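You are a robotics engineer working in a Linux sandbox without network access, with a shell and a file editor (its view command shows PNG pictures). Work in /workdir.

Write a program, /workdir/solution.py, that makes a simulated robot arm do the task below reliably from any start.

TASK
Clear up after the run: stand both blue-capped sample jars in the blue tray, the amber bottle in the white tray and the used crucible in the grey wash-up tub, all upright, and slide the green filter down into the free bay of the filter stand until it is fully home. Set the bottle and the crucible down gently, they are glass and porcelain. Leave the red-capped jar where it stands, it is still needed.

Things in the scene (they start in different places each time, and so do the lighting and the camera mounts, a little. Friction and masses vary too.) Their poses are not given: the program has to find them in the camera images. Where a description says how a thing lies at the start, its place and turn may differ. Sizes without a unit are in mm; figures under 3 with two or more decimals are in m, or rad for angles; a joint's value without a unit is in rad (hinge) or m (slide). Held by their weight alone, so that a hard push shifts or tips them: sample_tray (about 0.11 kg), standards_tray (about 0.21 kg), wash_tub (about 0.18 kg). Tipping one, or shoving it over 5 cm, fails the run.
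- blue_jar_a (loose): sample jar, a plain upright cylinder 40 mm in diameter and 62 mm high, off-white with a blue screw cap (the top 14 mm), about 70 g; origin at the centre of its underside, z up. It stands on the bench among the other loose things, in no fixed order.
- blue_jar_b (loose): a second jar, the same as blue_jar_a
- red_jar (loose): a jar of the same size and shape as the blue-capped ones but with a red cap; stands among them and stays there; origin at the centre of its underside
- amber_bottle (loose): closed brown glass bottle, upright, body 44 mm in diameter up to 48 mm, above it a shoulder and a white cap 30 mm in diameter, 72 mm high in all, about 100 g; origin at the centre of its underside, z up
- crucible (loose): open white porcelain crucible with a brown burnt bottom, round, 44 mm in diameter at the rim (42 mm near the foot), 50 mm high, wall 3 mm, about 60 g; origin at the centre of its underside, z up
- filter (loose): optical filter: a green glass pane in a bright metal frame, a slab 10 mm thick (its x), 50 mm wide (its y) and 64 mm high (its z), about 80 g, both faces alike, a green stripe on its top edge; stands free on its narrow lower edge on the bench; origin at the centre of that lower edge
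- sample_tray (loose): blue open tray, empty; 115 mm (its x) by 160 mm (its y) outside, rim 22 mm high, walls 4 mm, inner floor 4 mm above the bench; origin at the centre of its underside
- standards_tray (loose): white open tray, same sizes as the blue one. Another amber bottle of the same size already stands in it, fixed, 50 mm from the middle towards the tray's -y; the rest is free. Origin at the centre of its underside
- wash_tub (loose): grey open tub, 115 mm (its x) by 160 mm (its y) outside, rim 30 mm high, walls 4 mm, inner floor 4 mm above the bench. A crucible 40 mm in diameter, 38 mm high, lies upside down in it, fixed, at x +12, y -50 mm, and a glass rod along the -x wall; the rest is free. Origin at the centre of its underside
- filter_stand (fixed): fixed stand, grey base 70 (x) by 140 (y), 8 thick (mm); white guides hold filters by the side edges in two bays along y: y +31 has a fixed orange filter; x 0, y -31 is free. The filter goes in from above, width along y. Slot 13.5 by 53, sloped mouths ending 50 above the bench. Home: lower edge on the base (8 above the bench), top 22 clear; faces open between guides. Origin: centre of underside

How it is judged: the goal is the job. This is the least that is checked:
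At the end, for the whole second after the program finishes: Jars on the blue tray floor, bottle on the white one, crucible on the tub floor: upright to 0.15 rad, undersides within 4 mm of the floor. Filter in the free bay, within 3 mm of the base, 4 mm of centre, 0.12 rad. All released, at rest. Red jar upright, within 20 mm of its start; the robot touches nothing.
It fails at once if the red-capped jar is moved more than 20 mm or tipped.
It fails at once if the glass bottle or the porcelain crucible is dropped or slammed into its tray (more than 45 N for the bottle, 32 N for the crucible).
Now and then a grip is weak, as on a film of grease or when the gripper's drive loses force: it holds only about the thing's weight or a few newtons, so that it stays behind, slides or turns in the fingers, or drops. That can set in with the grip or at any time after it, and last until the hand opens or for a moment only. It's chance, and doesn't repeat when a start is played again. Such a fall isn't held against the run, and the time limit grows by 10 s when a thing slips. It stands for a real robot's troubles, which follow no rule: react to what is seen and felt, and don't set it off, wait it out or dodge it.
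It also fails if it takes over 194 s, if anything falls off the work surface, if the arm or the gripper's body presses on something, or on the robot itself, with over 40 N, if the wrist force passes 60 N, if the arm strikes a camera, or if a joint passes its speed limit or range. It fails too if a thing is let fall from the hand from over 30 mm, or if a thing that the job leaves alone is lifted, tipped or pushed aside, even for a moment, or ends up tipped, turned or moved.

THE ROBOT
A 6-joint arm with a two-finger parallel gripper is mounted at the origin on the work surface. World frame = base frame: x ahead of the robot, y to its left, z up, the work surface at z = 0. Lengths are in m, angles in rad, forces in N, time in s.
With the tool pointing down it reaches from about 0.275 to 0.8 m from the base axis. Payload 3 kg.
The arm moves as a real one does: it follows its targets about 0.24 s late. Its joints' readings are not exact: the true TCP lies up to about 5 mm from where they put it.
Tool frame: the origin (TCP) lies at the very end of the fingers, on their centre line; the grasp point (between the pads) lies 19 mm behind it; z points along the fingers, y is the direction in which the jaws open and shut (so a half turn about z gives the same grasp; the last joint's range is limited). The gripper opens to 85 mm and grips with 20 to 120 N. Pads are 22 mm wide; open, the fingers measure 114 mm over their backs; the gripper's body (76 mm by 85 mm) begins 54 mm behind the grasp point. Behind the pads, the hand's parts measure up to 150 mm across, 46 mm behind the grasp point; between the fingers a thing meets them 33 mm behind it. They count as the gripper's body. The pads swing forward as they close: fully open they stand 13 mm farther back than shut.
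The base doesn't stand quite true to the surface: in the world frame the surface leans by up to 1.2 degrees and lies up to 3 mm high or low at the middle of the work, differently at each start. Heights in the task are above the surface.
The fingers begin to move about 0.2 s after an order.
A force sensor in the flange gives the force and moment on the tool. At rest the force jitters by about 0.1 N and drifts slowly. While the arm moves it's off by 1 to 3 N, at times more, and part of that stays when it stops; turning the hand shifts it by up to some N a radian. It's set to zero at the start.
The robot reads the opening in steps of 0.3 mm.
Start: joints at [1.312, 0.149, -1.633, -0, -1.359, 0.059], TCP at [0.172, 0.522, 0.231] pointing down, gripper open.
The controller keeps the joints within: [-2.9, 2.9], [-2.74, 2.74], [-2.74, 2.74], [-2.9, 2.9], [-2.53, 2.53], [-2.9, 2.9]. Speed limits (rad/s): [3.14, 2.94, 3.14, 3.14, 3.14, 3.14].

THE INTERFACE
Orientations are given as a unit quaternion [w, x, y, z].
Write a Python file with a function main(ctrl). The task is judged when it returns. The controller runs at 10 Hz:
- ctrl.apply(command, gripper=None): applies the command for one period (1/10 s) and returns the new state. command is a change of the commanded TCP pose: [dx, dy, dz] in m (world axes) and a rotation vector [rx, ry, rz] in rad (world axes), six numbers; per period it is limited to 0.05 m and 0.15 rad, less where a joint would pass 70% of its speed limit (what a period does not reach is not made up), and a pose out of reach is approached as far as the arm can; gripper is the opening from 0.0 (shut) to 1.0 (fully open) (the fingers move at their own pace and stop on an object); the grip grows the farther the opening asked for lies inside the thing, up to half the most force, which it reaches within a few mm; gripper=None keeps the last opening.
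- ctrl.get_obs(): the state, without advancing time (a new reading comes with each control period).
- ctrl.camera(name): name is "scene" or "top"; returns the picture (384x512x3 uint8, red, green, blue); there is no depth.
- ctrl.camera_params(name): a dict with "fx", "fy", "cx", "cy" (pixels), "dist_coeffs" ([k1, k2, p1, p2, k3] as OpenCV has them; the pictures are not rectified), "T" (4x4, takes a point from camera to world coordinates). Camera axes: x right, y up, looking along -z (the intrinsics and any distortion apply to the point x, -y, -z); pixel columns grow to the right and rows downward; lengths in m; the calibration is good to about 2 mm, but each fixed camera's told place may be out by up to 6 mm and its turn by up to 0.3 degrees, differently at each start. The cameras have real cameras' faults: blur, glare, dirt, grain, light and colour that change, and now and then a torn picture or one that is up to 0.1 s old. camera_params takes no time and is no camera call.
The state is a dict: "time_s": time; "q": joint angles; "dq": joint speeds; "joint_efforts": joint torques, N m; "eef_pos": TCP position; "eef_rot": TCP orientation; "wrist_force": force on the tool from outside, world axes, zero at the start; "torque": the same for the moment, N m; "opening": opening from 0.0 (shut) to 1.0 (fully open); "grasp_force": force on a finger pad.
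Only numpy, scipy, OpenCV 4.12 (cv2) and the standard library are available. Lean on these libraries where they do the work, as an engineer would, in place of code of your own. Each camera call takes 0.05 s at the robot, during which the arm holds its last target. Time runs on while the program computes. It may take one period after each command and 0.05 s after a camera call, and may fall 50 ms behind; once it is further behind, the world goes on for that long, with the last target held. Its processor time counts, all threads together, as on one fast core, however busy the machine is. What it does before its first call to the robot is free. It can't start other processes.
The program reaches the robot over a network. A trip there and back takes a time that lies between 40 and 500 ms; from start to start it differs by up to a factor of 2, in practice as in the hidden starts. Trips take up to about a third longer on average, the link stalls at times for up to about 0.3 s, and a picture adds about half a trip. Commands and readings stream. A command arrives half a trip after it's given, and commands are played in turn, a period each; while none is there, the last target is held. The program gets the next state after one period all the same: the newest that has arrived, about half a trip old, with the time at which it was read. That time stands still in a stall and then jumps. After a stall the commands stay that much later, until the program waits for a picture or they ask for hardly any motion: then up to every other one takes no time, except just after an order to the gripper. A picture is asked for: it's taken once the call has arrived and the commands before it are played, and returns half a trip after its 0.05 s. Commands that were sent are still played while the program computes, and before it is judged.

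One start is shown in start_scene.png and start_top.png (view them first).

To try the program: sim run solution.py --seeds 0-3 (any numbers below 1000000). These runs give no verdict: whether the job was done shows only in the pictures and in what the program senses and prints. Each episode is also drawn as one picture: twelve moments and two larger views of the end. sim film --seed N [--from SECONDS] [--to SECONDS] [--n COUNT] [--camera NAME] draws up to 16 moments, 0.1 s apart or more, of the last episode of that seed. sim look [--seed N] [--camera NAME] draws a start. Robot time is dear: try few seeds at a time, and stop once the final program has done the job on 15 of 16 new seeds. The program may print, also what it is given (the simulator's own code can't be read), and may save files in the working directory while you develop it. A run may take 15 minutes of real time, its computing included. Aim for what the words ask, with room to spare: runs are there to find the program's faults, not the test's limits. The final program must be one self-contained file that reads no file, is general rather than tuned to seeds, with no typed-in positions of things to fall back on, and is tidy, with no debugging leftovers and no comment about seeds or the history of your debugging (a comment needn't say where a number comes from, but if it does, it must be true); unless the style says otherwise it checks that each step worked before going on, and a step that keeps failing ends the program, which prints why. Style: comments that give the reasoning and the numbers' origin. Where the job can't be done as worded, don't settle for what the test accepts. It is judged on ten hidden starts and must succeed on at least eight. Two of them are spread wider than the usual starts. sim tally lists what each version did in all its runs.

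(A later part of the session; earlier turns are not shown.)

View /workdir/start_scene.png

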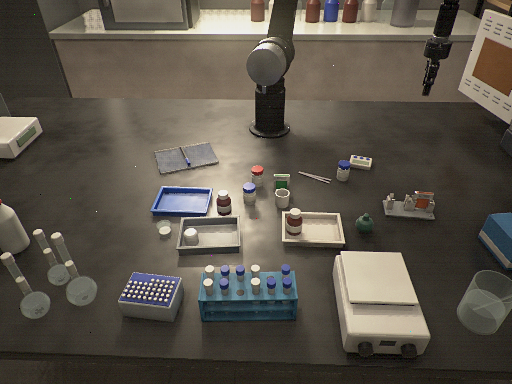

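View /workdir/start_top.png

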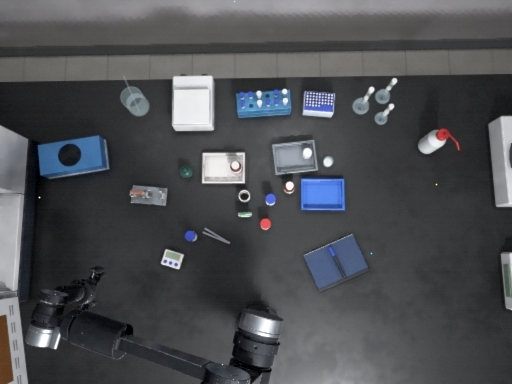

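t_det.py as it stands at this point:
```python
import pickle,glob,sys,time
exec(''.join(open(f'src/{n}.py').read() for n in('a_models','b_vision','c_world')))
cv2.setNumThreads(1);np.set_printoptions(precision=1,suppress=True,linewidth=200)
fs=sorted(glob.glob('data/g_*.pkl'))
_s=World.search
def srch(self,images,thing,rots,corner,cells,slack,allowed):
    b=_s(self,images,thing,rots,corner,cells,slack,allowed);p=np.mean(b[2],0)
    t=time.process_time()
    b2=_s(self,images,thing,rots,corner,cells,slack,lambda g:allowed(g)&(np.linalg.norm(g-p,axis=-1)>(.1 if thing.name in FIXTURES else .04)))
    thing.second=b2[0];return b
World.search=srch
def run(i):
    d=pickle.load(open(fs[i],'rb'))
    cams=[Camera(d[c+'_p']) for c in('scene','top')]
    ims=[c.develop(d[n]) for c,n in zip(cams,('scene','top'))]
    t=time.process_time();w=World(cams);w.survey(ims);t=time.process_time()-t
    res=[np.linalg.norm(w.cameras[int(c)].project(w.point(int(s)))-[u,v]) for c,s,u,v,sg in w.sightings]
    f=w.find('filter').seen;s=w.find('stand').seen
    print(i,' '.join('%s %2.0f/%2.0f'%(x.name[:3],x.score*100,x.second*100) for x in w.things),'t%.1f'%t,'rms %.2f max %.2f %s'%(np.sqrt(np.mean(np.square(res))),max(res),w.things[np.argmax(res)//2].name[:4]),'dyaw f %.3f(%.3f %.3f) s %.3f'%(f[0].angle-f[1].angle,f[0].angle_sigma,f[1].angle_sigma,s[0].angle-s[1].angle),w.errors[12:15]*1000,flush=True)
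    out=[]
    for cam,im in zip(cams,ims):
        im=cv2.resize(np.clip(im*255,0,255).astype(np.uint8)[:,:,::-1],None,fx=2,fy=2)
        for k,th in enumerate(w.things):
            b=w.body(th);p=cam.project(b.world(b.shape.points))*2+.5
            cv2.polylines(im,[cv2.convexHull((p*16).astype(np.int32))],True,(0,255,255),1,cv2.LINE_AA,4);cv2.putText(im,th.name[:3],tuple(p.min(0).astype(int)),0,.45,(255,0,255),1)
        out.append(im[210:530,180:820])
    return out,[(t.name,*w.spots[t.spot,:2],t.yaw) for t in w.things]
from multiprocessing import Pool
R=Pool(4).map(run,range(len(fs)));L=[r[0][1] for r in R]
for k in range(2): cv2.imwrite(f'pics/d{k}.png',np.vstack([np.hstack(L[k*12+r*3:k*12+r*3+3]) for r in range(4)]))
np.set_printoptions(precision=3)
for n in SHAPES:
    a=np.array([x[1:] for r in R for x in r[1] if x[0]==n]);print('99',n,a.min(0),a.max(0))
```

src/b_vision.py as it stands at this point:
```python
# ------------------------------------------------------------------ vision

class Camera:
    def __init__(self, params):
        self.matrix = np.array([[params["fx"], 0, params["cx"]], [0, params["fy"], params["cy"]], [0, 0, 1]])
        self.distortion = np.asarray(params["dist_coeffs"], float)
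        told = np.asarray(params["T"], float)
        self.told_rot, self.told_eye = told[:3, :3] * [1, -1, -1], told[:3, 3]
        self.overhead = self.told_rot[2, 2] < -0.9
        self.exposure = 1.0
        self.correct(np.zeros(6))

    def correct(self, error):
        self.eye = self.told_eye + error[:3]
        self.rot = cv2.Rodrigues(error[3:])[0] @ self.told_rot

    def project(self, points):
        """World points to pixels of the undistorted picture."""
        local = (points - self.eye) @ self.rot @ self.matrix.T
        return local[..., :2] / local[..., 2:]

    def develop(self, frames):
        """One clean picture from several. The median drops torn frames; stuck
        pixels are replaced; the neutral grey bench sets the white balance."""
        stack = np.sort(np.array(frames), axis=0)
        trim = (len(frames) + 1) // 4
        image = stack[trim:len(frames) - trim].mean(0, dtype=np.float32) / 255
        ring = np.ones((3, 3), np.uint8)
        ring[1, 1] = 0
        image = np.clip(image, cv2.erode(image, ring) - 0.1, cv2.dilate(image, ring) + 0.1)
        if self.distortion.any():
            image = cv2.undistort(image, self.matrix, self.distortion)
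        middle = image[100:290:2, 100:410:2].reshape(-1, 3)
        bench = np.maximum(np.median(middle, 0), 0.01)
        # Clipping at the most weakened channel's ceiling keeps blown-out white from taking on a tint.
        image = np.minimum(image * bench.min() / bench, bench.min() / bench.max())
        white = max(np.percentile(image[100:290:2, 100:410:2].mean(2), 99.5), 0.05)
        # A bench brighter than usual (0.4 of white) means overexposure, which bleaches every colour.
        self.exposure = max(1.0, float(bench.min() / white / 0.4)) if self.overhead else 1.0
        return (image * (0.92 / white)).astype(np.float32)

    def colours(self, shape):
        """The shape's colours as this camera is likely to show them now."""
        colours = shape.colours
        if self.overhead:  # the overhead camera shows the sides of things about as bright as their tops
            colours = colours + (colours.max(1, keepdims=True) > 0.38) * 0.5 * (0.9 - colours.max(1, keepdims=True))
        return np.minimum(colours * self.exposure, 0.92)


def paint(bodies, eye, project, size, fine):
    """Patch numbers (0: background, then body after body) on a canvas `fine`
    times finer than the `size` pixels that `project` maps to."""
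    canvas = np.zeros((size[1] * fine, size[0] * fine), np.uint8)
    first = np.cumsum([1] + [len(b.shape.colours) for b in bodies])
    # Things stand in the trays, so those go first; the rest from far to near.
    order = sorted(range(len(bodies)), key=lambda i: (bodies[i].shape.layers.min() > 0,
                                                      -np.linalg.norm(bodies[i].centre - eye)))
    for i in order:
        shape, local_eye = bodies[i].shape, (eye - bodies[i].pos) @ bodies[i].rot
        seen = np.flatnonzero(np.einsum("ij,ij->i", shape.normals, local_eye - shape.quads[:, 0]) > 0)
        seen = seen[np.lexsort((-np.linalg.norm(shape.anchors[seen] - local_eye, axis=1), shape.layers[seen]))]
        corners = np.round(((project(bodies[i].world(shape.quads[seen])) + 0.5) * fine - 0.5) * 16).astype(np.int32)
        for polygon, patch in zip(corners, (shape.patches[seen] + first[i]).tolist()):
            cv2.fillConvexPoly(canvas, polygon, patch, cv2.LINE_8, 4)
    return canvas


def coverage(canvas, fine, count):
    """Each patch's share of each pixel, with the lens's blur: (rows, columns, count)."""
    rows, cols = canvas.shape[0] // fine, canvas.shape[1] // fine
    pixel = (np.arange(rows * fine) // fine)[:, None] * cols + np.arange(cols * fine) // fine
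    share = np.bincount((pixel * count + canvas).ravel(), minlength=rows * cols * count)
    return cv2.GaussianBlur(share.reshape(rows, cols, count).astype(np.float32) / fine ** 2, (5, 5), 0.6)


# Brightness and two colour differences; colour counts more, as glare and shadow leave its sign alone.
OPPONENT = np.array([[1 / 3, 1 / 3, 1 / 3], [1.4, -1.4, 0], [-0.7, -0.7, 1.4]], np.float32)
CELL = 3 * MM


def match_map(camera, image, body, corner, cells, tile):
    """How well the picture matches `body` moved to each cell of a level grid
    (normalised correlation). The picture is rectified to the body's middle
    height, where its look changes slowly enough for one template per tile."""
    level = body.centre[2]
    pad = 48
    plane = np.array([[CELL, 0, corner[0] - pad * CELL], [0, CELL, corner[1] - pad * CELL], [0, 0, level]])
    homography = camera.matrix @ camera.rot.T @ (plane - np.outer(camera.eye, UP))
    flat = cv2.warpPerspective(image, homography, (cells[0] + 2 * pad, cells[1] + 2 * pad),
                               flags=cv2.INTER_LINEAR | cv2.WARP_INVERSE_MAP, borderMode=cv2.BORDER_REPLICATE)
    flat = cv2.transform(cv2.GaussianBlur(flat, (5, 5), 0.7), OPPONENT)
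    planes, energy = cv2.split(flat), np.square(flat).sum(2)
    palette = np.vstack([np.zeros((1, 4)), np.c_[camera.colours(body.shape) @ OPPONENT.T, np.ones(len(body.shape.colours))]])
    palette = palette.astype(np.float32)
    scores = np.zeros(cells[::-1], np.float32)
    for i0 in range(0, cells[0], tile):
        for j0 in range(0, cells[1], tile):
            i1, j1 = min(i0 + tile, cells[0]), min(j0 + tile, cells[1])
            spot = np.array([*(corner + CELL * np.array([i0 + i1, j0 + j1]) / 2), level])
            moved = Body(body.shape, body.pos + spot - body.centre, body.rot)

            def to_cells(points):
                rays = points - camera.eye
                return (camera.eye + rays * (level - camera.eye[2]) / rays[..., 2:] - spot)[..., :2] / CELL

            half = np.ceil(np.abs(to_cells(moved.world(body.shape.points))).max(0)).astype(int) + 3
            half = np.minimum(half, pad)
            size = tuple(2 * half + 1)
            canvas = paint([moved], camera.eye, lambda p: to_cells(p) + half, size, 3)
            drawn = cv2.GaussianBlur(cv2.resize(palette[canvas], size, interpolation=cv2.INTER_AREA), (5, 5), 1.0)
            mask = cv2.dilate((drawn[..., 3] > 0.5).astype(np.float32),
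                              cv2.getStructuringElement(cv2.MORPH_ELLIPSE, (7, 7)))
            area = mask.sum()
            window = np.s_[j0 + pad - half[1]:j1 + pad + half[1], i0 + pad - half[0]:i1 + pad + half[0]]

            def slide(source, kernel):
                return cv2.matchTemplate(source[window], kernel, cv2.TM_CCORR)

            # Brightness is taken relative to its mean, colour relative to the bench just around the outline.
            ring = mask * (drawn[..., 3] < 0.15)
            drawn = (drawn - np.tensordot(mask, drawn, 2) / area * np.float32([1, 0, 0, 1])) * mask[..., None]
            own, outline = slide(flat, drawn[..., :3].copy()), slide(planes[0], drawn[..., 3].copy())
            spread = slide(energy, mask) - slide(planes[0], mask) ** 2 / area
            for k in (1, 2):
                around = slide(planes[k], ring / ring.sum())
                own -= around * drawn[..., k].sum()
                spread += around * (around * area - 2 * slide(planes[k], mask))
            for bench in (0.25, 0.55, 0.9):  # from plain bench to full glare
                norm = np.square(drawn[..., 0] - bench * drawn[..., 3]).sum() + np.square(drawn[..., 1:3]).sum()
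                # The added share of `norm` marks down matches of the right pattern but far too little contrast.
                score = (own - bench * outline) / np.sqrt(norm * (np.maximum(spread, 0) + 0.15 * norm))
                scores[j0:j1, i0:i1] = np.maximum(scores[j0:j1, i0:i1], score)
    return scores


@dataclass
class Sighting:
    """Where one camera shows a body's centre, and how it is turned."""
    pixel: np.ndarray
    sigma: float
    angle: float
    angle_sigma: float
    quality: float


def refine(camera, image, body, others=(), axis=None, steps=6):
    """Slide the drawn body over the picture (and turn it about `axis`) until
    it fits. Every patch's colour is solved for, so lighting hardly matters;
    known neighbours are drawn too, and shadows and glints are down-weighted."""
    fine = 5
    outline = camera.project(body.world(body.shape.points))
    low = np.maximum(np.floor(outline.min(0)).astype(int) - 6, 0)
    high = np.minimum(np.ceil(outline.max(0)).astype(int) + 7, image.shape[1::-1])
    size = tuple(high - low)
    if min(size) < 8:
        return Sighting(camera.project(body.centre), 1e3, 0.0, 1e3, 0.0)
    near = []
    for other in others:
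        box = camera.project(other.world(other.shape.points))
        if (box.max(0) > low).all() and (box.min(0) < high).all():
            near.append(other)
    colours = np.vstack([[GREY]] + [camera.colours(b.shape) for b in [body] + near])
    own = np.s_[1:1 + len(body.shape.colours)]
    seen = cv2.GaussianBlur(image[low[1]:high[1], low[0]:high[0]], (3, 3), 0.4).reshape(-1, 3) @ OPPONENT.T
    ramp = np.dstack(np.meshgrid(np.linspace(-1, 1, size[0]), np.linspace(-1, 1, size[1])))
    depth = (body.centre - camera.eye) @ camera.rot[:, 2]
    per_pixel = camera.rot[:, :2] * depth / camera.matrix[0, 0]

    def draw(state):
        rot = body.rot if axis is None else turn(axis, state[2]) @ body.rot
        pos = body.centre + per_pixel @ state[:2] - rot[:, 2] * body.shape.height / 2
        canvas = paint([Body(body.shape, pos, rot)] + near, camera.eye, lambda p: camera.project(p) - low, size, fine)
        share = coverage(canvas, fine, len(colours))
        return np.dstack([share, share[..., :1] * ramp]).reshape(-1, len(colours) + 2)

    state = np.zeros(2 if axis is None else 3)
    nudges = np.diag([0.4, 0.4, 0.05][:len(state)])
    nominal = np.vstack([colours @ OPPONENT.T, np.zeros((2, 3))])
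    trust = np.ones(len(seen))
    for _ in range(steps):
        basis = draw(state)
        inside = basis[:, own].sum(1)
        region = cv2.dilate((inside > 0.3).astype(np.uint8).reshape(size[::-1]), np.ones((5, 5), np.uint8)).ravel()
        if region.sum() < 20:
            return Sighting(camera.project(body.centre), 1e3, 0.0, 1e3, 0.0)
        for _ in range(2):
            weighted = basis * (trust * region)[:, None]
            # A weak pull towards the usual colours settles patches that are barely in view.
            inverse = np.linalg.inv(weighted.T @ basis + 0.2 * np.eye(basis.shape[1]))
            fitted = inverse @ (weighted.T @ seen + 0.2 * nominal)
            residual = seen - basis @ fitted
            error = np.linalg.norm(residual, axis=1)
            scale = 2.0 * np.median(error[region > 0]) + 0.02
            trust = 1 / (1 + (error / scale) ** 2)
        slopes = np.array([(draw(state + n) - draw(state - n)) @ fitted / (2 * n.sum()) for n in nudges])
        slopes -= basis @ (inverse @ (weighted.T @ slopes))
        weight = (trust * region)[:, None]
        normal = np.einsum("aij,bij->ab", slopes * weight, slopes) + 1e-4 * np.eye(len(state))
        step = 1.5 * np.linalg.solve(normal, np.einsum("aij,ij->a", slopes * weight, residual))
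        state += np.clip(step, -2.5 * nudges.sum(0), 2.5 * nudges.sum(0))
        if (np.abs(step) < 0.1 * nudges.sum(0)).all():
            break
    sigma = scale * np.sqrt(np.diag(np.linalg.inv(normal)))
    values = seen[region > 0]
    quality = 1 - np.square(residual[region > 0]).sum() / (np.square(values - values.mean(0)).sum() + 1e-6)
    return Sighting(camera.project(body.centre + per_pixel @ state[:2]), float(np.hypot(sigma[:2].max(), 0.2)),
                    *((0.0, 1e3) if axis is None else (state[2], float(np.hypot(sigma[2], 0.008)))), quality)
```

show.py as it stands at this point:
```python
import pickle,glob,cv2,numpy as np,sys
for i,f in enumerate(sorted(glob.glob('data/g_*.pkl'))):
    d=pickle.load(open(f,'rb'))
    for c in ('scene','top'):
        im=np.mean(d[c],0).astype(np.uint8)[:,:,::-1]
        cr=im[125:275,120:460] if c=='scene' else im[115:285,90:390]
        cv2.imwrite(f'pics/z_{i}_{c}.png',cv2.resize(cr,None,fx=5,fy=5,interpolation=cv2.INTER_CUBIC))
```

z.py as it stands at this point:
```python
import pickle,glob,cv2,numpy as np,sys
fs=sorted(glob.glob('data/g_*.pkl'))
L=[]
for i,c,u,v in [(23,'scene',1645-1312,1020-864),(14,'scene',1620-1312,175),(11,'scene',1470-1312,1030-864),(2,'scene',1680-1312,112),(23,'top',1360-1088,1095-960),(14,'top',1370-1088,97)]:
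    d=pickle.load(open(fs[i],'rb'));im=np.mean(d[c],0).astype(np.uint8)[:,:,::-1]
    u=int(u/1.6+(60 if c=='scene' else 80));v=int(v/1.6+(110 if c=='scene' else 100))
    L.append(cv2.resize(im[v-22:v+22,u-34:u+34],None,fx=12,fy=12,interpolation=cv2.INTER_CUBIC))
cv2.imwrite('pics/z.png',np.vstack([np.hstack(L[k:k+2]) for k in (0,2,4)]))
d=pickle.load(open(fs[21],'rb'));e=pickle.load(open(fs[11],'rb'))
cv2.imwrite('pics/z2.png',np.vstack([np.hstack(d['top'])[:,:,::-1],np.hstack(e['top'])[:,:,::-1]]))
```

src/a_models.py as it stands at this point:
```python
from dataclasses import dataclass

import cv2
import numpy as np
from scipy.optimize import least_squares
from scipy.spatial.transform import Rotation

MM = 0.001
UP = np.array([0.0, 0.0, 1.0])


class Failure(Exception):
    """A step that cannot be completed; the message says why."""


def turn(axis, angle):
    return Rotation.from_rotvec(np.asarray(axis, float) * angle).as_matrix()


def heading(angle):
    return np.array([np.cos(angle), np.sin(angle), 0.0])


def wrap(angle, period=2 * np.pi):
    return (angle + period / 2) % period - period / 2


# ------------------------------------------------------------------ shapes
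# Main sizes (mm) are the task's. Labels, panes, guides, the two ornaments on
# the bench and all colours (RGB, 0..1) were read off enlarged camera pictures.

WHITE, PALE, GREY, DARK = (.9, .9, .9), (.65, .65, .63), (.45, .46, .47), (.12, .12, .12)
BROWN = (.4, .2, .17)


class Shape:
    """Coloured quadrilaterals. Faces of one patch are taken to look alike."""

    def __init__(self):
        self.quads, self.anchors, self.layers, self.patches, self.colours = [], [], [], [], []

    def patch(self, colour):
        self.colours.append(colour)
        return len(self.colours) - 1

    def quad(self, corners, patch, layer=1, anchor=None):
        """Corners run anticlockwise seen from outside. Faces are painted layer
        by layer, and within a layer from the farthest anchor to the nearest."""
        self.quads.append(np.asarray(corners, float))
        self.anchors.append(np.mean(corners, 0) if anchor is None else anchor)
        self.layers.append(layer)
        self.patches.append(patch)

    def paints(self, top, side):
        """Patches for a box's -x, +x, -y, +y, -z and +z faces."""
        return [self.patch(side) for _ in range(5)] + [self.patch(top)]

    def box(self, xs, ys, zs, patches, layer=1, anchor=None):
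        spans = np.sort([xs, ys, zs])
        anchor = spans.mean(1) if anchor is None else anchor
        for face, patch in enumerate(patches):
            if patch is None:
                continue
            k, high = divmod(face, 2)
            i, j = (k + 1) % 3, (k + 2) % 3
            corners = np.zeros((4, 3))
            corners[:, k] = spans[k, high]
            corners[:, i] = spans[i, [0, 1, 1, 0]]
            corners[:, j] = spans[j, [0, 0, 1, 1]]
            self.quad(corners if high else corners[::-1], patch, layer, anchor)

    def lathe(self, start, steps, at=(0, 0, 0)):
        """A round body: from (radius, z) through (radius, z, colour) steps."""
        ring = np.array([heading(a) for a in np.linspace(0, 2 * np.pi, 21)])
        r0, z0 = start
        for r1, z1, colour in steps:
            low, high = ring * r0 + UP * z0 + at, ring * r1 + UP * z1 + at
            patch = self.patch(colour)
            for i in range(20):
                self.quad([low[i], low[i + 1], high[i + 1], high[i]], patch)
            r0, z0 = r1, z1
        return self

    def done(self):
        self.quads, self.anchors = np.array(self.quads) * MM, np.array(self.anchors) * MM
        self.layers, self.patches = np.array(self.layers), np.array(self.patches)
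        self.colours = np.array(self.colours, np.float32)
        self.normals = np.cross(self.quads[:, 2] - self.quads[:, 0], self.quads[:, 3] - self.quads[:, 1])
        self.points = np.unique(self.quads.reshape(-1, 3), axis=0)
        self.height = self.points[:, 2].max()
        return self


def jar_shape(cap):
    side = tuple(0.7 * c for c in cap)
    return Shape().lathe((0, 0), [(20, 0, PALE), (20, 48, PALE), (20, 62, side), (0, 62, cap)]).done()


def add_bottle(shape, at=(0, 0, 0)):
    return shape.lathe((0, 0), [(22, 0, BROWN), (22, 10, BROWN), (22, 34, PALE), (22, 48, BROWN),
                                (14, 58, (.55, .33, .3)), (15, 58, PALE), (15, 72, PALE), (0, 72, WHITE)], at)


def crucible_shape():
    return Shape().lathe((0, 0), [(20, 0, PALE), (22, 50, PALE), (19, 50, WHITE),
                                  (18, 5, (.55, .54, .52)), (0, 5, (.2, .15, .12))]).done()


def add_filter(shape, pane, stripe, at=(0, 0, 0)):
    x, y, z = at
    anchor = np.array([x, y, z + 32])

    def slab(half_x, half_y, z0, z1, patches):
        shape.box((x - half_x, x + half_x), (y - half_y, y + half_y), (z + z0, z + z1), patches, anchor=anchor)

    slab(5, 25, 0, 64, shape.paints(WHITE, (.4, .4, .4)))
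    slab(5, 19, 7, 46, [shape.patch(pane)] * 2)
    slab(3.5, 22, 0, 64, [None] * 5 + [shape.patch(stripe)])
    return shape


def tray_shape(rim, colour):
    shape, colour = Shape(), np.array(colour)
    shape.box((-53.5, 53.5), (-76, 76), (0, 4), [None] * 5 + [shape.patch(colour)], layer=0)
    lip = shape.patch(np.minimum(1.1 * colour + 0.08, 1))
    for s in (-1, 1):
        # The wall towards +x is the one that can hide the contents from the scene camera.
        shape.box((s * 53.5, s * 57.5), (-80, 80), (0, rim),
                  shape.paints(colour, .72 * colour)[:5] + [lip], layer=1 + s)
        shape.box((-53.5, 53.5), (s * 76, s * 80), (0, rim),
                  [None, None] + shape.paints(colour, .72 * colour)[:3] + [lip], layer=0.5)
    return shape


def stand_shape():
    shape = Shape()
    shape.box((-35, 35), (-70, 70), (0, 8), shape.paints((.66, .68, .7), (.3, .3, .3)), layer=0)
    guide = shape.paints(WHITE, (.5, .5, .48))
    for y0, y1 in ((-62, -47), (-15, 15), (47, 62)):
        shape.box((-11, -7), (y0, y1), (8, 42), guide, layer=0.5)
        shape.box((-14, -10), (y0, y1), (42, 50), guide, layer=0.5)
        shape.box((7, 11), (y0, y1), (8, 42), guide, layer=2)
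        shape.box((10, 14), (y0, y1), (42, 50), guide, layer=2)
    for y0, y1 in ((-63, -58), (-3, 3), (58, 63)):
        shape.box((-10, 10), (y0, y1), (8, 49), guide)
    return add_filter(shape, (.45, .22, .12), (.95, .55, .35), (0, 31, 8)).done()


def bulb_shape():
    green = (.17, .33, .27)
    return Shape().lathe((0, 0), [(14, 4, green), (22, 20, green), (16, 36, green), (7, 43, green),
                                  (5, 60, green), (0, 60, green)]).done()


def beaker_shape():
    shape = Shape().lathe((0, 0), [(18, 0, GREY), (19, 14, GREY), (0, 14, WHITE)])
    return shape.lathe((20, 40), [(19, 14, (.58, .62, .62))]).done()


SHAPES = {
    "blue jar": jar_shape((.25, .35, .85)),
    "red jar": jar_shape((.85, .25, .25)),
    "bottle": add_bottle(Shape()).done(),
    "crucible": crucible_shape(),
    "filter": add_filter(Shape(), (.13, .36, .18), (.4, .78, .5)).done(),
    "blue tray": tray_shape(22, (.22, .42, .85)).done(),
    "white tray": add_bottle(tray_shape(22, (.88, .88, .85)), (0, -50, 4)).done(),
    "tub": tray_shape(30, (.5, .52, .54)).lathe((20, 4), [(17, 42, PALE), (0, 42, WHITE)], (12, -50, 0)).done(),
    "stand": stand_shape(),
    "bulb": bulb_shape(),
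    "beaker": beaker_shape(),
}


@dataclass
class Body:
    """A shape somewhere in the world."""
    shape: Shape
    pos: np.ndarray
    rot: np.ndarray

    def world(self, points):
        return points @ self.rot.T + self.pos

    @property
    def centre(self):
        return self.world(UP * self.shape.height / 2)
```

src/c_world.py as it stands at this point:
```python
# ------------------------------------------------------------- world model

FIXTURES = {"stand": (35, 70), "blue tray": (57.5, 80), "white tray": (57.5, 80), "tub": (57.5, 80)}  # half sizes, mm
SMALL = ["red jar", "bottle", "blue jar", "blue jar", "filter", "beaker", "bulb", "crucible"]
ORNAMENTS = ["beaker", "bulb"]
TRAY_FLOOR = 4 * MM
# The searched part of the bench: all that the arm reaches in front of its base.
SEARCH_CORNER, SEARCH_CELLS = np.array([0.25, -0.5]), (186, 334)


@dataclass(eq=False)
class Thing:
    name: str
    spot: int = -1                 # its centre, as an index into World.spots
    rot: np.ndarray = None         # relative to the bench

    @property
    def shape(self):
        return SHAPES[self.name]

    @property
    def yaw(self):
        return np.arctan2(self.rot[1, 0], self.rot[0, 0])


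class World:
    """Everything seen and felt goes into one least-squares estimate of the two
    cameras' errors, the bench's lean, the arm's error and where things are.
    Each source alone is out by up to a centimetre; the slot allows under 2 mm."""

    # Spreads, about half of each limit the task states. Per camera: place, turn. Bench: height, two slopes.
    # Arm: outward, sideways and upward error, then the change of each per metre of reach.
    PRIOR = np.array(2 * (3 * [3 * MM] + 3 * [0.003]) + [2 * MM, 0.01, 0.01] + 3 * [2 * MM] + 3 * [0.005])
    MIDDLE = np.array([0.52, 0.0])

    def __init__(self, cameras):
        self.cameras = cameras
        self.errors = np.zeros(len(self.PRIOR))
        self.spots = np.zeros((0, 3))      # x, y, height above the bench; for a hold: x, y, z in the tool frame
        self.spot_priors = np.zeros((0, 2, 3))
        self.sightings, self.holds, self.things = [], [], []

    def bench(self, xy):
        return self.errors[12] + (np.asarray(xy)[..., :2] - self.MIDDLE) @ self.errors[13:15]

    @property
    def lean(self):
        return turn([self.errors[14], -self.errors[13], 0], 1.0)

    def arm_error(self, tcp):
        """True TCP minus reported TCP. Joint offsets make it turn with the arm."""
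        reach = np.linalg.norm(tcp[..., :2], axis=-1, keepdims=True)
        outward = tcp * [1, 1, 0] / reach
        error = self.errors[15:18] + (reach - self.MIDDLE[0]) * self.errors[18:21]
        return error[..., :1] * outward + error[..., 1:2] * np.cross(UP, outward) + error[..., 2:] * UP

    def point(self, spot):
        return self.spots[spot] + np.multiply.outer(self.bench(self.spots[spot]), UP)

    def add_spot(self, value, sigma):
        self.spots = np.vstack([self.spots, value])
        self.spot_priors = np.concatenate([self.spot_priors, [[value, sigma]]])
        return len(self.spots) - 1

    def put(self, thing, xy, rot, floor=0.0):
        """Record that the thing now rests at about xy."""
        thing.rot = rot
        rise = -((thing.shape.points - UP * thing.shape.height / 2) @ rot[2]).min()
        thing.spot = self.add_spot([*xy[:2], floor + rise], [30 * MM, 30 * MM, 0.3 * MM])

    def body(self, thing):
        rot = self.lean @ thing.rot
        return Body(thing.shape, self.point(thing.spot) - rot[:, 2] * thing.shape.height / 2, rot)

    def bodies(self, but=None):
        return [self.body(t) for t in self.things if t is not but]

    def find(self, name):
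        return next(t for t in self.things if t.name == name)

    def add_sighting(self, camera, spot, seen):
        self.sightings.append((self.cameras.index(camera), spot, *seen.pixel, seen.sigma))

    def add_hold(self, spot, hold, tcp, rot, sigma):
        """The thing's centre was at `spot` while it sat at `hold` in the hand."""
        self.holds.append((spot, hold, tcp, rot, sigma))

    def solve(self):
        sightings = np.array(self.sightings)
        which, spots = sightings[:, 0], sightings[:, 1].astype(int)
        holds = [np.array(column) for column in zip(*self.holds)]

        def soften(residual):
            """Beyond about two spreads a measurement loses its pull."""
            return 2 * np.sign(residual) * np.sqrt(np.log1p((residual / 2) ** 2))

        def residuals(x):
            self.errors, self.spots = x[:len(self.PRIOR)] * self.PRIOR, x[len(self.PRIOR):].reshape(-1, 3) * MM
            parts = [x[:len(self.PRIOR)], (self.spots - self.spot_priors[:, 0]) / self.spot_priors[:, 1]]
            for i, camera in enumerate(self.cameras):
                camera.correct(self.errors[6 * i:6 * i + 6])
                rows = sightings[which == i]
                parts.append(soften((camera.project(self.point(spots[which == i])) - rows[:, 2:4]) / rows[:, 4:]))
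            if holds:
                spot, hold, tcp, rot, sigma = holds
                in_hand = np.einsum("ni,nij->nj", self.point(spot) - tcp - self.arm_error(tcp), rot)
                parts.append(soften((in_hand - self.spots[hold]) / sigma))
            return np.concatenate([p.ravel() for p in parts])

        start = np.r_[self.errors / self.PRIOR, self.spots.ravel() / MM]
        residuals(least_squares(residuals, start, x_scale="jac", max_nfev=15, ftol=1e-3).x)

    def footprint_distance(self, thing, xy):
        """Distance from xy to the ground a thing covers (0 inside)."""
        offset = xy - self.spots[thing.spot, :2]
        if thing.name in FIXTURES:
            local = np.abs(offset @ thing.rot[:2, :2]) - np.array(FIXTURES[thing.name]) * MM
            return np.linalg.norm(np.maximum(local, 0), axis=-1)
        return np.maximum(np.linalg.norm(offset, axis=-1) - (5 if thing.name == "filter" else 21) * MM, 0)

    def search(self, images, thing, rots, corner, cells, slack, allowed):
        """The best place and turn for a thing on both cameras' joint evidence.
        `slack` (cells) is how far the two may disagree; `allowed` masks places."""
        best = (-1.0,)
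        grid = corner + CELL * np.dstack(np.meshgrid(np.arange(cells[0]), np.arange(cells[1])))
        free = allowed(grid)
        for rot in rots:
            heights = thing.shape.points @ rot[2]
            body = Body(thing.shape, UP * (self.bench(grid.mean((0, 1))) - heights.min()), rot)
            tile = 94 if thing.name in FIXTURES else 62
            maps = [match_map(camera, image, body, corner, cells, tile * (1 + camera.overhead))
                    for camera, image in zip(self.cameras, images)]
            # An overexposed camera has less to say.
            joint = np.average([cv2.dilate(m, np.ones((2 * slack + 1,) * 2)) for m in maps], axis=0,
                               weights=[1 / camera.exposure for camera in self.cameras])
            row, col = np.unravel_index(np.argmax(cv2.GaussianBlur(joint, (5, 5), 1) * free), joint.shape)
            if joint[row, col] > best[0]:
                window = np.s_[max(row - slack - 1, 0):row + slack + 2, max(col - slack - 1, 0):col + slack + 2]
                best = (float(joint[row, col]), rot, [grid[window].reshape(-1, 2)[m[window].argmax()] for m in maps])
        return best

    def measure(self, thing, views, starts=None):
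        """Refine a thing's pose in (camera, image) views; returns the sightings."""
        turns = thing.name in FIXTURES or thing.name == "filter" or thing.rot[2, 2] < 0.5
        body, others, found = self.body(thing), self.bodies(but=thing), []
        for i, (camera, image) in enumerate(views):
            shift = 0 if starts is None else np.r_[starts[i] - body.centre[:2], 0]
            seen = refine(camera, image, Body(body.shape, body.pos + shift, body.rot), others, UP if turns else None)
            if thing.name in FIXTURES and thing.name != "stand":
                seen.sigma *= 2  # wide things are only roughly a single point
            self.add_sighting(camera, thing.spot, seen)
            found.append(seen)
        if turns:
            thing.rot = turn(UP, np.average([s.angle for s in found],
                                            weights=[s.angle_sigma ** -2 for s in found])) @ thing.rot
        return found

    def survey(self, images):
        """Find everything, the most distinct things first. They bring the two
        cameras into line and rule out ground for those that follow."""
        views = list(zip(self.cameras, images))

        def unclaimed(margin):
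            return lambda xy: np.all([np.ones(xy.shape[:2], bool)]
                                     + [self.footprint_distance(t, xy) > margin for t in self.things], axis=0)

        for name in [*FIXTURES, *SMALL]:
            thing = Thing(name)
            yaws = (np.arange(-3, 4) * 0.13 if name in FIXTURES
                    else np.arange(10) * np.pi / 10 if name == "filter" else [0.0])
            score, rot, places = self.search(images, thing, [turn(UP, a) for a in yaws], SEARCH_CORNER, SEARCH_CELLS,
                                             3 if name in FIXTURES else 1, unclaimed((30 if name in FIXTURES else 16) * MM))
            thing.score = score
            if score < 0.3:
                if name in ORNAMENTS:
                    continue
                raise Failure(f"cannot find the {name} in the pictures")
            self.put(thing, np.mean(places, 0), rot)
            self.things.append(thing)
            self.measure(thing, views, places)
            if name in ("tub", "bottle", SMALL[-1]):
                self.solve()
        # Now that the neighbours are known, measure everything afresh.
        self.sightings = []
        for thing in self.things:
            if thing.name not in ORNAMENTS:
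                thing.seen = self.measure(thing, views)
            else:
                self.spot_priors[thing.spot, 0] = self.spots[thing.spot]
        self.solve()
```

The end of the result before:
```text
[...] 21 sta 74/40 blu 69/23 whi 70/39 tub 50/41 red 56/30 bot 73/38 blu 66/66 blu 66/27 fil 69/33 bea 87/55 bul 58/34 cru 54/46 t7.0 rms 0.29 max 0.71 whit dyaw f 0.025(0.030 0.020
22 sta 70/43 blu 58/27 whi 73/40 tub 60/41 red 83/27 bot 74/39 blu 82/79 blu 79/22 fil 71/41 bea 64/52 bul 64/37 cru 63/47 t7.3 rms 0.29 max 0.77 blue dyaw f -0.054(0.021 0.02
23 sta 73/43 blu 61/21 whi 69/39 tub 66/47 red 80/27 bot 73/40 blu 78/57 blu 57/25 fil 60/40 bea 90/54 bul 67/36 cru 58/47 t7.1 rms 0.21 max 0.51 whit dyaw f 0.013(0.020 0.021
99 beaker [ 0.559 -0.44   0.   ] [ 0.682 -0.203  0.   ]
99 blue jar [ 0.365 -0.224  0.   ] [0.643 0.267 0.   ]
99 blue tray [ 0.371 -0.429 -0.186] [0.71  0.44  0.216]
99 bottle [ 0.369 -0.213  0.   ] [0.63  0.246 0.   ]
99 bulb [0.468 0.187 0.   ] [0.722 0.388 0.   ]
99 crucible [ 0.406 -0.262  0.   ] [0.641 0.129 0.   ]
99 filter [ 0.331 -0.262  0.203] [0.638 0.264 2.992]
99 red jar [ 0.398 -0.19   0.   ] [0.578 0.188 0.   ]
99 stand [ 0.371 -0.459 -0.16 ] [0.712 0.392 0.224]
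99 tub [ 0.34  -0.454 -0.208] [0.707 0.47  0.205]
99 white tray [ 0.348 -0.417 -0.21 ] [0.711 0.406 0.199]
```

```bash
cd /workdir; cat > t_col.py <<'E'
import pickle,glob,sys,time
src=''.join(open(f'src/{n}.py').read() for n in('a_models','b_vision','c_world'))
src=src.replace("    sigma = scale * np.sqrt(","    LOG[(id(body.shape),camera.overhead)]=(fitted@np.linalg.inv(OPPONENT.T),(basis*region[:,None]).sum(0),len(body.shape.colours))\n    sigma = scale * np.sqrt(")
LOG={};exec(src)
cv2.setNumThreads(1);np.set_printoptions(precision=2,suppress=True,linewidth=200)
fs=sorted(glob.glob('data/g_*.pkl'))
def run(i):
    d=pickle.load(open(fs[i],'rb'))
    cams=[Camera(d[c+'_p']) for c in('scene','top')]
    ims=[c.develop(d[n]) for c,n in zip(cams,('scene','top'))]
    w=World(cams);w.survey(ims);cr=[]
    for c,im in zip(cams,ims):
        u,v=c.project(w.point(w.find('crucible').spot)).astype(int);cr.append(cv2.resize(np.clip(im[v-14:v+14,u-14:u+14,::-1]*255,0,255),None,fx=5,fy=5))
    return {(n,o):LOG[(id(s),o)] for n,s in SHAPES.items() for o in(False,True)},np.vstack(cr),cams[1].exposure,w,ims
from multiprocessing import Pool
R=Pool(4).map(run,range(len(fs)))
print(np.array([r[2] for r in R]))
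cv2.imwrite('pics/z.png',np.vstack([np.hstack([r[1] for r in R[k:k+12]]) for k in(0,12)]))
for n in ('crucible','filter','blue jar','bottle','tub','blue tray'):
  for o in(False,True):
    F=[r[0][n,o] for r in R if r[2]<1.25];k=F[0][2];print(n,'top' if o else 'scene')
    for j in range(k+1):
        a=np.mean([f[1][j] for f in F])
        if a>4:print('   ',j,int(a),np.median([f[0][j] for f in F],0),np.std([f[0][j].mean() for f in F]).round(2),SHAPES[n].colours[j-1] if j else '')
E
OMP_NUM_THREADS=1 python3 t_col.py
```

View /workdir/pics/z.png

```text
[1.   1.25 1.   1.14 1.41 1.07 1.   1.17 1.   1.88 1.19 2.17 1.25 1.06 1.   1.07 1.16 1.27 2.02 1.14 1.   1.27 1.   1.1 ]
crucible scene
    0 175 [0.42 0.41 0.39] 0.18 
    2 163 [0.46 0.44 0.43] 0.06 [0.65 0.65 0.63]
    3 31 [1.03 0.98 0.98] 0.14 [0.9 0.9 0.9]
    4 70 [0.47 0.46 0.44] 0.08 [0.55 0.54 0.52]
crucible top
    0 127 [0.3  0.3  0.29] 0.1 
    2 10 [0.74 0.72 0.71] 0.19 [0.65 0.65 0.63]
    3 32 [1.16 1.16 1.14] 0.14 [0.9 0.9 0.9]
    4 21 [0.73 0.71 0.7 ] 0.15 [0.55 0.54 0.52]
    5 51 [0.24 0.22 0.21] 0.08 [0.2  0.15 0.12]
filter scene
    0 179 [0.43 0.41 0.4 ] 0.18 
    1 33 [0.4 0.4 0.4] 0.08 [0.4 0.4 0.4]
    2 46 [0.33 0.32 0.35] 0.12 [0.4 0.4 0.4]
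    3 44 [0.26 0.26 0.26] 0.16 [0.4 0.4 0.4]
    6 13 [0.95 0.89 0.92] 0.22 [0.9 0.9 0.9]
    7 75 [0.2  0.29 0.24] 0.08 [0.13 0.36 0.18]
    8 24 [0.6  0.79 0.64] 0.16 [0.4  0.78 0.5 ]
filter top
    0 121 [0.3  0.32 0.32] 0.08 
    1 5 [0.65 0.65 0.65] 0.16 [0.4 0.4 0.4]
    2 5 [0.69 0.69 0.69] 0.12 [0.4 0.4 0.4]
    6 13 [0.79 0.87 0.82] 0.2 [0.9 0.9 0.9]
    7 13 [0.42 0.57 0.45] 0.19 [0.13 0.36 0.18]
    8 23 [0.6  0.78 0.67] 0.12 [0.4  0.78 0.5 ]
blue jar scene
    0 181 [0.61 0.59 0.55] 0.2 
    2 158 [0.48 0.48 0.48] 0.06 [0.65 0.65 0.63]
    3 52 [0.17 0.2  0.4 ] 0.04 [0.17 0.25 0.6 ]
    4 85 [0.77 0.79 0.89] 0.15 [0.25 0.35 0.85]
blue jar top
    0 127 [0.34 0.34 0.37] 0.09 
    2 18 [0.74 0.74 0.79] 0.21 [0.65 0.65 0.63]
    3 5 [0.64 0.65 0.8 ] 0.13 [0.17 0.25 0.6 ]
    4 87 [0.45 0.53 0.86] 0.09 [0.25 0.35 0.85]
bottle scene
    0 200 [0.41 0.4  0.4 ] 0.19 
    2 36 [0.13 0.05 0.04] 0.06 [0.4  0.2  0.17]
    3 91 [0.5  0.49 0.45] 0.06 [0.65 0.65 0.63]
    4 55 [0.28 0.17 0.16] 0.04 [0.4  0.2  0.17]
    5 68 [0.38 0.26 0.23] 0.04 [0.55 0.33 0.3 ]
    7 40 [0.51 0.5  0.48] 0.08 [0.65 0.65 0.63]
    8 51 [0.96 0.93 0.91] 0.04 [0.9 0.9 0.9]
bottle top
    0 131 [0.33 0.33 0.33] 0.09 
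    2 4 [0.7  0.51 0.47] 0.11 [0.4  0.2  0.17]
    3 11 [1.02 1.08 1.07] 0.1 [0.65 0.65 0.63]
    4 6 [0.8  0.63 0.6 ] 0.13 [0.4  0.2  0.17]
    5 47 [0.53 0.42 0.4 ] 0.12 [0.55 0.33 0.3 ]
    7 5 [1.06 1.03 1.  ] 0.11 [0.65 0.65 0.63]
    8 50 [0.93 0.94 0.94] 0.01 [0.9 0.9 0.9]
tub scene
    0 495 [0.46 0.46 0.45] 0.12 
    1 737 [0.63 0.63 0.62] 0.1 [0.5  0.52 0.54]
    2 211 [0.82 0.82 0.8 ] 0.15 [0.63 0.65 0.67]
    4 315 [0.27 0.29 0.29] 0.06 [0.36 0.37 0.39]
    9 24 [0.36 0.37 0.39] 0.21 [0.36 0.37 0.39]
    10 38 [0.36 0.37 0.39] 0.06 [0.36 0.37 0.39]
    16 446 [0.2  0.21 0.22] 0.09 [0.36 0.37 0.39]
    21 44 [0.36 0.37 0.39] 0.12 [0.36 0.37 0.39]
    22 34 [0.36 0.37 0.39] 0.12 [0.36 0.37 0.39]
    27 140 [0.48 0.47 0.45] 0.06 [0.65 0.65 0.63]
    28 80 [0.93 0.9  0.87] 0.04 [0.9 0.9 0.9]
tub top
    0 386 [0.35 0.36 0.37] 0.08 
    1 837 [0.7  0.72 0.74] 0.11 [0.5  0.52 0.54]
    2 160 [0.83 0.85 0.86] 0.1 [0.63 0.65 0.67]
    3 46 [0.86 0.87 0.88] 0.12 [0.36 0.37 0.39]
    9 12 [0.68 0.69 0.71] 0.16 [0.36 0.37 0.39]
    10 19 [0.36 0.37 0.39] 0.26 [0.36 0.37 0.39]
    15 65 [0.6  0.62 0.65] 0.19 [0.36 0.37 0.39]
    21 20 [0.62 0.63 0.64] 0.16 [0.36 0.37 0.39]
    22 10 [0.68 0.69 0.71] 0.18 [0.36 0.37 0.39]
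    27 36 [0.88 0.87 0.87] 0.12 [0.65 0.65 0.63]
    28 60 [0.92 0.92 0.92] 0.02 [0.9 0.9 0.9]
blue tray scene
    0 471 [0.4  0.4  0.42] 0.13 
    1 1055 [0.42 0.56 0.8 ] 0.12 [0.22 0.42 0.85]
    2 211 [0.47 0.61 0.92] 0.11 [0.32 0.54 1.  ]
    4 219 [0.1  0.17 0.39] 0.04 [0.16 0.3  0.61]
    9 16 [0.16 0.3  0.61] 0.19 [0.16 0.3  0.61]
    10 36 [0.16 0.3  0.61] 0.11 [0.16 0.3  0.61]
    16 330 [0.14 0.18 0.27] 0.09 [0.16 0.3  0.61]
    21 32 [0.17 0.3  0.61] 0.24 [0.16 0.3  0.61]
    22 18 [0.16 0.3  0.61] 0.24 [0.16 0.3  0.61]
blue tray top
    0 376 [0.32 0.37 0.48] 0.08 
    1 953 [0.42 0.63 0.9 ] 0.08 [0.22 0.42 0.85]
    2 161 [0.4  0.57 0.86] 0.1 [0.32 0.54 1.  ]
    3 34 [0.42 0.6  0.98] 0.16 [0.16 0.3  0.61]
    9 9 [0.33 0.49 0.83] 0.16 [0.16 0.3  0.61]
    10 13 [0.32 0.49 0.8 ] 0.15 [0.16 0.3  0.61]
    15 47 [0.42 0.61 0.9 ] 0.13 [0.16 0.3  0.61]
    21 16 [0.3  0.47 0.81] 0.16 [0.16 0.3  0.61]
    22 7 [0.34 0.51 0.86] 0.18 [0.16 0.3  0.61]
[ WARN:0@25.937] global loadsave.cpp:1063 imwrite_ Unsupported depth image for selected encoder is fallbacked to CV_8U.
```

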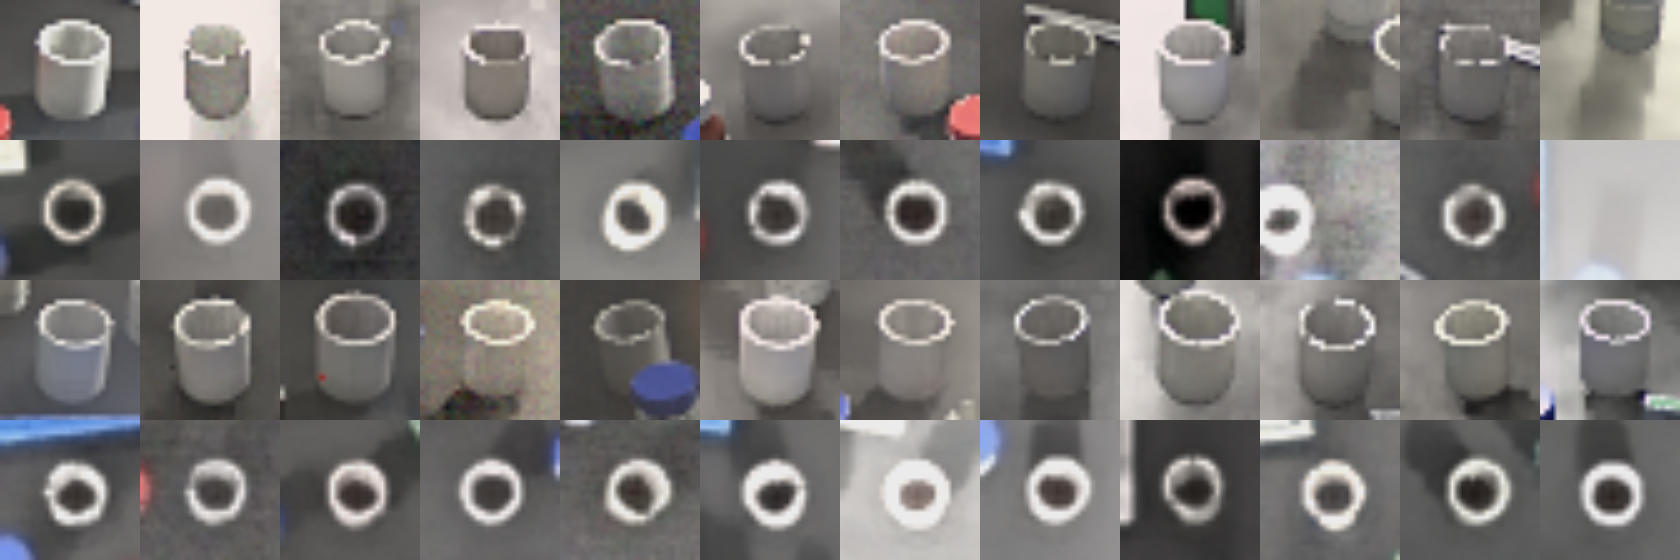

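```bash
cd /workdir; python3 - <<'E'
s=open('src/b_vision.py').read()
a=s.index("            # Brightness is taken");b=s.index("    return scores")
s=s[:a]+'''            # Brightness is taken relative to its mean, colour relative to the bench just around the outline.
            ring = mask * (drawn[..., 3] < 0.15)
            around = [slide(planes[k], ring / ring.sum()) for k in (1, 2)]
            spread = slide(energy, mask) - slide(planes[0], mask) ** 2 / area
            spread += sum(a * (a * area - 2 * slide(plane, mask)) for a, plane in zip(around, planes[1:]))
            for bench in camera.bench_levels:
                template = np.minimum(drawn[..., :3] + bench * (1 - drawn[..., 3:]), FULL) @ OPPONENT.T
                template[..., 0] -= (template[..., 0] * mask).sum() / area
                template *= mask[..., None]
                norm = np.square(template).sum()
                product = slide(flat, template) - sum(a * template[..., k].sum() for a, k in zip(around, (1, 2)))
                # The added share of `norm` marks down matches of the right pattern but far too little contrast.
                score = product / np.sqrt(norm * (np.maximum(spread, 0) + 0.15 * norm) + 1e-9)
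                scores[j0:j1, i0:i1] = np.maximum(scores[j0:j1, i0:i1], score)
'''+s[b:]
a=s.index("        # A bench brighter");b=s.index("def paint(")
s=s[:a]+'''        if self.overhead:
            # A bench brighter than its usual third of white means overexposure, which bleaches every colour.
            level = float(FULL * bench.min() / white)
            self.exposure, self.bench_levels = max(1.0, level / 0.33), [level]
        return (image * (FULL / white)).astype(np.float32)

    def colours(self, shape):
        """The shape's colours as this camera is likely to show them now. The
        overhead one shows upright faces nearly twice as bright as the other."""
        return shape.colours * self.exposure * np.where(self.overhead & shape.upright, 1.8, 1.0)[:, None]


'''+s[b:]
s=s.replace("self.exposure = 1.0\n","self.exposure, self.bench_levels = 1.0, [0.33, 0.8]  # plain bench and glare\n")
s=s.replace("class Camera:","FULL = 0.92  # pictures are scaled so that white comes out at this\n\n\nclass Camera:")
s=s.replace("[camera.colours(b.shape) for b","[np.minimum(camera.colours(b.shape), FULL) for b")
s=s.replace("np.c_[camera.colours(body.shape) @ OPPONENT.T,","np.c_[camera.colours(body.shape),")
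open('src/b_vision.py','w').write(s)
s=open('src/a_models.py').read()
s=s.replace("WHITE, PALE, GREY, DARK = (.9, .9, .9), (.65, .65, .63), (.45, .46, .47), (.12, .12, .12)\nBROWN = (.4, .2, .17)","WHITE, PALE, GREY, DARK = (.95, .95, .95), (.5, .5, .48), (.42, .42, .42), (.1, .1, .1)\nBROWN = (.28, .16, .14)")
s=s.replace("        self.points = np","        steep = np.abs(self.normals[:, 2]) < 0.5 * np.linalg.norm(self.normals, axis=1)\n        self.upright = np.isin(np.arange(len(self.colours)), self.patches[steep])\n        self.points = np")
s=s.replace("tuple(0.7 * c for c in cap)","tuple(0.5 * c for c in cap)").replace("jar_shape((.25, .35, .85))","jar_shape((.38, .46, .86))").replace("jar_shape((.85, .25, .25))","jar_shape((.88, .35, .35))").replace("(.55, .33, .3)","(.45, .3, .27)")
s=s.replace("(19, 50, WHITE)","(19, 50, (1.1, 1.1, 1.1))").replace("(18, 5, (.55, .54, .52)), (0, 5, (.2, .15, .12))","(18, 5, GREY), (0, 5, (.22, .19, .18))").replace("[(20, 0, PALE), (22, 50, PALE)","[(20, 0, PALE), (22, 50, PALE)")
s=s.replace("(.4, .4, .4)))","(.35, .35, .35)))").replace("(.13, .36, .18), (.4, .78, .5)","(.17, .31, .21), (.52, .78, .58)")
s=s.replace(".72 * colour","shade * colour").replace("tray_shape(rim, colour)","tray_shape(rim, colour, shade)").replace("(.22, .42, .85))","(.36, .56, .87), 0.42)").replace("(.88, .88, .85))","(.92, .92, .9), 0.55)").replace("(.5, .52, .54))","(.64, .65, .66), 0.42)").replace("np.minimum(1.1 * colour + 0.08, 1)","0.8 * colour + 0.25")
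s=s.replace("green = (.17, .33, .27)","green = (.15, .29, .24)")
open('src/a_models.py','w').write(s)
s=open('src/c_world.py').read()
s=s.replace("            self.measure(thing, views, places)\n","            if name not in ORNAMENTS:  # those need only be kept clear of\n                self.measure(thing, views, places)\n")
s=s.replace("""            else:
                self.spot_priors[thing.spot, 0] = self.spots[thing.spot]
""","")
open('src/c_world.py','w').write(s)
E
OMP_NUM_THREADS=1 python3 t_det.py | sort -n | cut -c1-185
```

```text
0 sta 75/39 blu 81/24 whi 71/41 tub 74/47 red 88/27 bot 80/35 blu 86/85 blu 85/25 fil 66/38 bea 85/54 bul 48/34 cru 77/31 t9.1 rms 0.12 max 0.26 whit dyaw f 0.033(0.015 0.021) s 0.029 [
1 sta 63/36 blu 78/27 whi 74/35 tub 53/41 red 75/29 bot 76/39 blu 86/62 blu 62/34 fil 66/55 bea 83/57 bul 50/38 cru 78/38 t8.9 rms 0.23 max 0.47 tub dyaw f 0.034(0.029 0.019) s 0.016 [ 
2 sta 72/42 blu 80/37 whi 64/44 tub 74/46 red 86/24 bot 84/47 blu 80/70 blu 70/26 fil 77/52 bea 86/54 bul 59/30 cru 72/45 t8.9 rms 0.24 max 0.49 filt dyaw f -0.008(0.021 0.018) s -0.001
3 sta 72/38 blu 82/33 whi 71/43 tub 71/41 red 72/31 bot 80/40 blu 80/76 blu 76/32 fil 73/47 bea 86/56 bul 60/29 cru 75/38 t8.7 rms 0.28 max 0.88 whit dyaw f 0.030(0.016 0.024) s 0.006 [
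4 sta 67/37 blu 68/31 whi 79/42 tub 75/47 red 81/26 bot 79/44 blu 83/72 blu 72/37 fil 74/62 bea 84/52 bul 66/33 cru 75/30 t9.0 rms 0.20 max 0.41 whit dyaw f 0.009(0.026 0.024) s 0.009 [
5 sta 68/35 blu 79/25 whi 73/42 tub 73/44 red 74/27 bot 75/44 blu 72/58 blu 58/29 fil 77/45 bea 87/55 bul 61/35 cru 60/44 t9.0 rms 0.17 max 0.34 blue dyaw f 0.054(0.020 0.019) s 0.002 [
6 sta 64/35 blu 65/29 whi 65/42 tub 70/45 red 85/25 bot 81/35 blu 88/75 blu 75/27 fil 74/39 bea 68/49 bul 48/33 cru 73/35 t9.2 rms 0.17 max 0.36 blue dyaw f -0.038(0.016 0.025) s -0.000
7 sta 68/37 blu 80/25 whi 74/45 tub 71/43 red 79/29 bot 74/38 blu 77/66 blu 66/30 fil 72/50 bea 84/53 bul 50/32 cru 61/36 t9.2 rms 0.29 max 0.99 whit dyaw f 0.049(0.019 0.020) s 0.004 [
8 sta 73/38 blu 82/26 whi 64/38 tub 64/44 red 86/40 bot 83/38 blu 82/70 blu 70/28 fil 73/50 bea 81/52 bul 60/35 cru 55/39 t8.9 rms 0.28 max 0.82 blue dyaw f -0.094(0.015 0.020) s 0.006 
9 sta 79/37 blu 47/39 whi 73/49 tub 79/42 red 78/32 bot 72/47 blu 83/69 blu 69/39 fil 73/44 bea 83/46 bul 58/36 cru 58/48 t9.0 rms 0.22 max 0.63 blue dyaw f 0.047(0.024 0.033) s 0.041 [
10 sta 66/38 blu 81/34 whi 75/41 tub 73/44 red 75/31 bot 74/43 blu 64/59 blu 59/32 fil 60/39 bea 85/56 bul 51/34 cru 58/35 t8.9 rms 0.30 max 0.84 filt dyaw f 0.025(0.016 0.017) s 0.000 
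11 sta 70/36 blu 63/36 whi 68/39 tub 67/46 red 72/30 bot 65/49 blu 75/51 blu 51/38 fil 70/46 bea 77/53 bul 50/34 cru 42/39 t8.8 rms 0.22 max 0.59 blue dyaw f -0.009(0.021 0.045) s 0.010
12 sta 74/40 blu 83/28 whi 73/41 tub 72/46 red 83/25 bot 78/43 blu 84/84 blu 84/34 fil 66/41 bea 86/57 bul 47/37 cru 71/35 t8.8 rms 0.19 max 0.46 blue dyaw f 0.066(0.020 0.020) s 0.033 
13 sta 64/39 blu 73/24 whi 74/42 tub 74/42 red 86/26 bot 81/38 blu 83/77 blu 77/29 fil 71/47 bea 85/57 bul 53/35 cru 76/31 t9.0 rms 0.20 max 0.52 blue dyaw f -0.019(0.018 0.020) s -0.01
14 sta 68/36 blu 76/32 whi 78/41 tub 74/48 red 82/24 bot 79/49 blu 85/83 blu 83/26 fil 75/53 bea 85/53 bul 51/30 cru 80/33 t9.1 rms 0.17 max 0.30 blue dyaw f 0.005(0.014 0.026) s 0.010 
15 sta 64/37 blu 81/33 whi 77/42 tub 73/47 red 86/26 bot 76/32 blu 86/79 blu 79/29 fil 69/51 bea 83/54 bul 61/34 cru 66/33 t9.2 rms 0.24 max 0.76 blue dyaw f 0.024(0.018 0.023) s 0.006 
16 sta 57/34 blu 78/27 whi 77/47 tub 68/43 red 80/21 bot 70/36 blu 83/80 blu 80/34 fil 70/35 bea 83/55 bul 43/29 cru 55/32 t9.1 rms 0.24 max 0.62 filt dyaw f 0.033(0.021 0.023) s 0.003 
17 sta 59/40 blu 72/28 whi 67/44 tub 71/43 red 83/28 bot 77/38 blu 60/59 blu 59/33 fil 76/44 bea 71/54 bul 52/36 cru 78/40 t9.2 rms 0.27 max 0.68 blue dyaw f -0.005(0.024 0.017) s -0.00
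18 sta 54/37 blu 68/34 whi 73/48 tub 74/38 red 67/26 bot 68/50 blu 80/78 blu 78/39 fil 69/50 bea 81/53 bul 49/35 cru 74/44 t9.6 rms 0.49 max 1.82 blue dyaw f -0.031(0.019 0.023) s -0.01
19 sta 65/36 blu 77/28 whi 69/33 tub 62/43 red 72/23 bot 74/40 blu 75/62 blu 62/35 fil 60/36 bea 81/55 bul 46/31 cru 64/32 t9.4 rms 0.17 max 0.46 whit dyaw f 0.014(0.019 0.019) s 0.011 
20 sta 71/36 blu 85/35 whi 67/38 tub 73/47 red 82/24 bot 76/42 blu 70/67 blu 67/31 fil 69/39 bea 85/55 bul 53/34 cru 71/31 t9.0 rms 0.17 max 0.41 stan dyaw f -0.052(0.022 0.025) s 0.005
21 sta 74/37 blu 78/27 whi 74/36 tub 51/41 red 62/32 bot 75/44 blu 74/73 blu 73/35 fil 76/37 bea 84/52 bul 51/31 cru 62/33 t9.2 rms 0.23 max 0.46 whit dyaw f 0.034(0.030 0.020) s 0.008 
22 sta 67/38 blu 62/31 whi 74/40 tub 68/42 red 85/27 bot 78/36 blu 87/83 blu 83/24 fil 75/45 bea 59/50 bul 56/34 cru 69/38 t9.0 rms 0.27 max 0.79 blue dyaw f -0.051(0.021 0.022) s 0.008
23 sta 71/40 blu 70/25 whi 73/42 tub 71/47 red 85/28 bot 79/45 blu 85/65 blu 65/28 fil 67/42 bea 84/55 bul 58/33 cru 62/34 t9.3 rms 0.19 max 0.43 whit dyaw f 0.017(0.020 0.020) s 0.010 
99 beaker [ 0.559 -0.44   0.   ] [ 0.682 -0.203  0.   ]
99 blue jar [ 0.365 -0.224  0.   ] [0.643 0.267 0.   ]
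99 blue tray [ 0.37  -0.429 -0.183] [0.71  0.44  0.218]
99 bottle [ 0.369 -0.213  0.   ] [0.63  0.246 0.   ]
99 bulb [0.466 0.19  0.   ] [0.723 0.393 0.   ]
99 crucible [ 0.405 -0.262  0.   ] [0.641 0.129 0.   ]
99 filter [ 0.331 -0.261  0.202] [0.638 0.264 2.991]
99 red jar [ 0.397 -0.19   0.   ] [0.578 0.188 0.   ]
99 stand [ 0.37  -0.46  -0.158] [0.712 0.392 0.224]
99 tub [ 0.341 -0.454 -0.208] [0.707 0.47  0.206]
99 white tray [ 0.348 -0.416 -0.213] [0.711 0.407 0.198]
```

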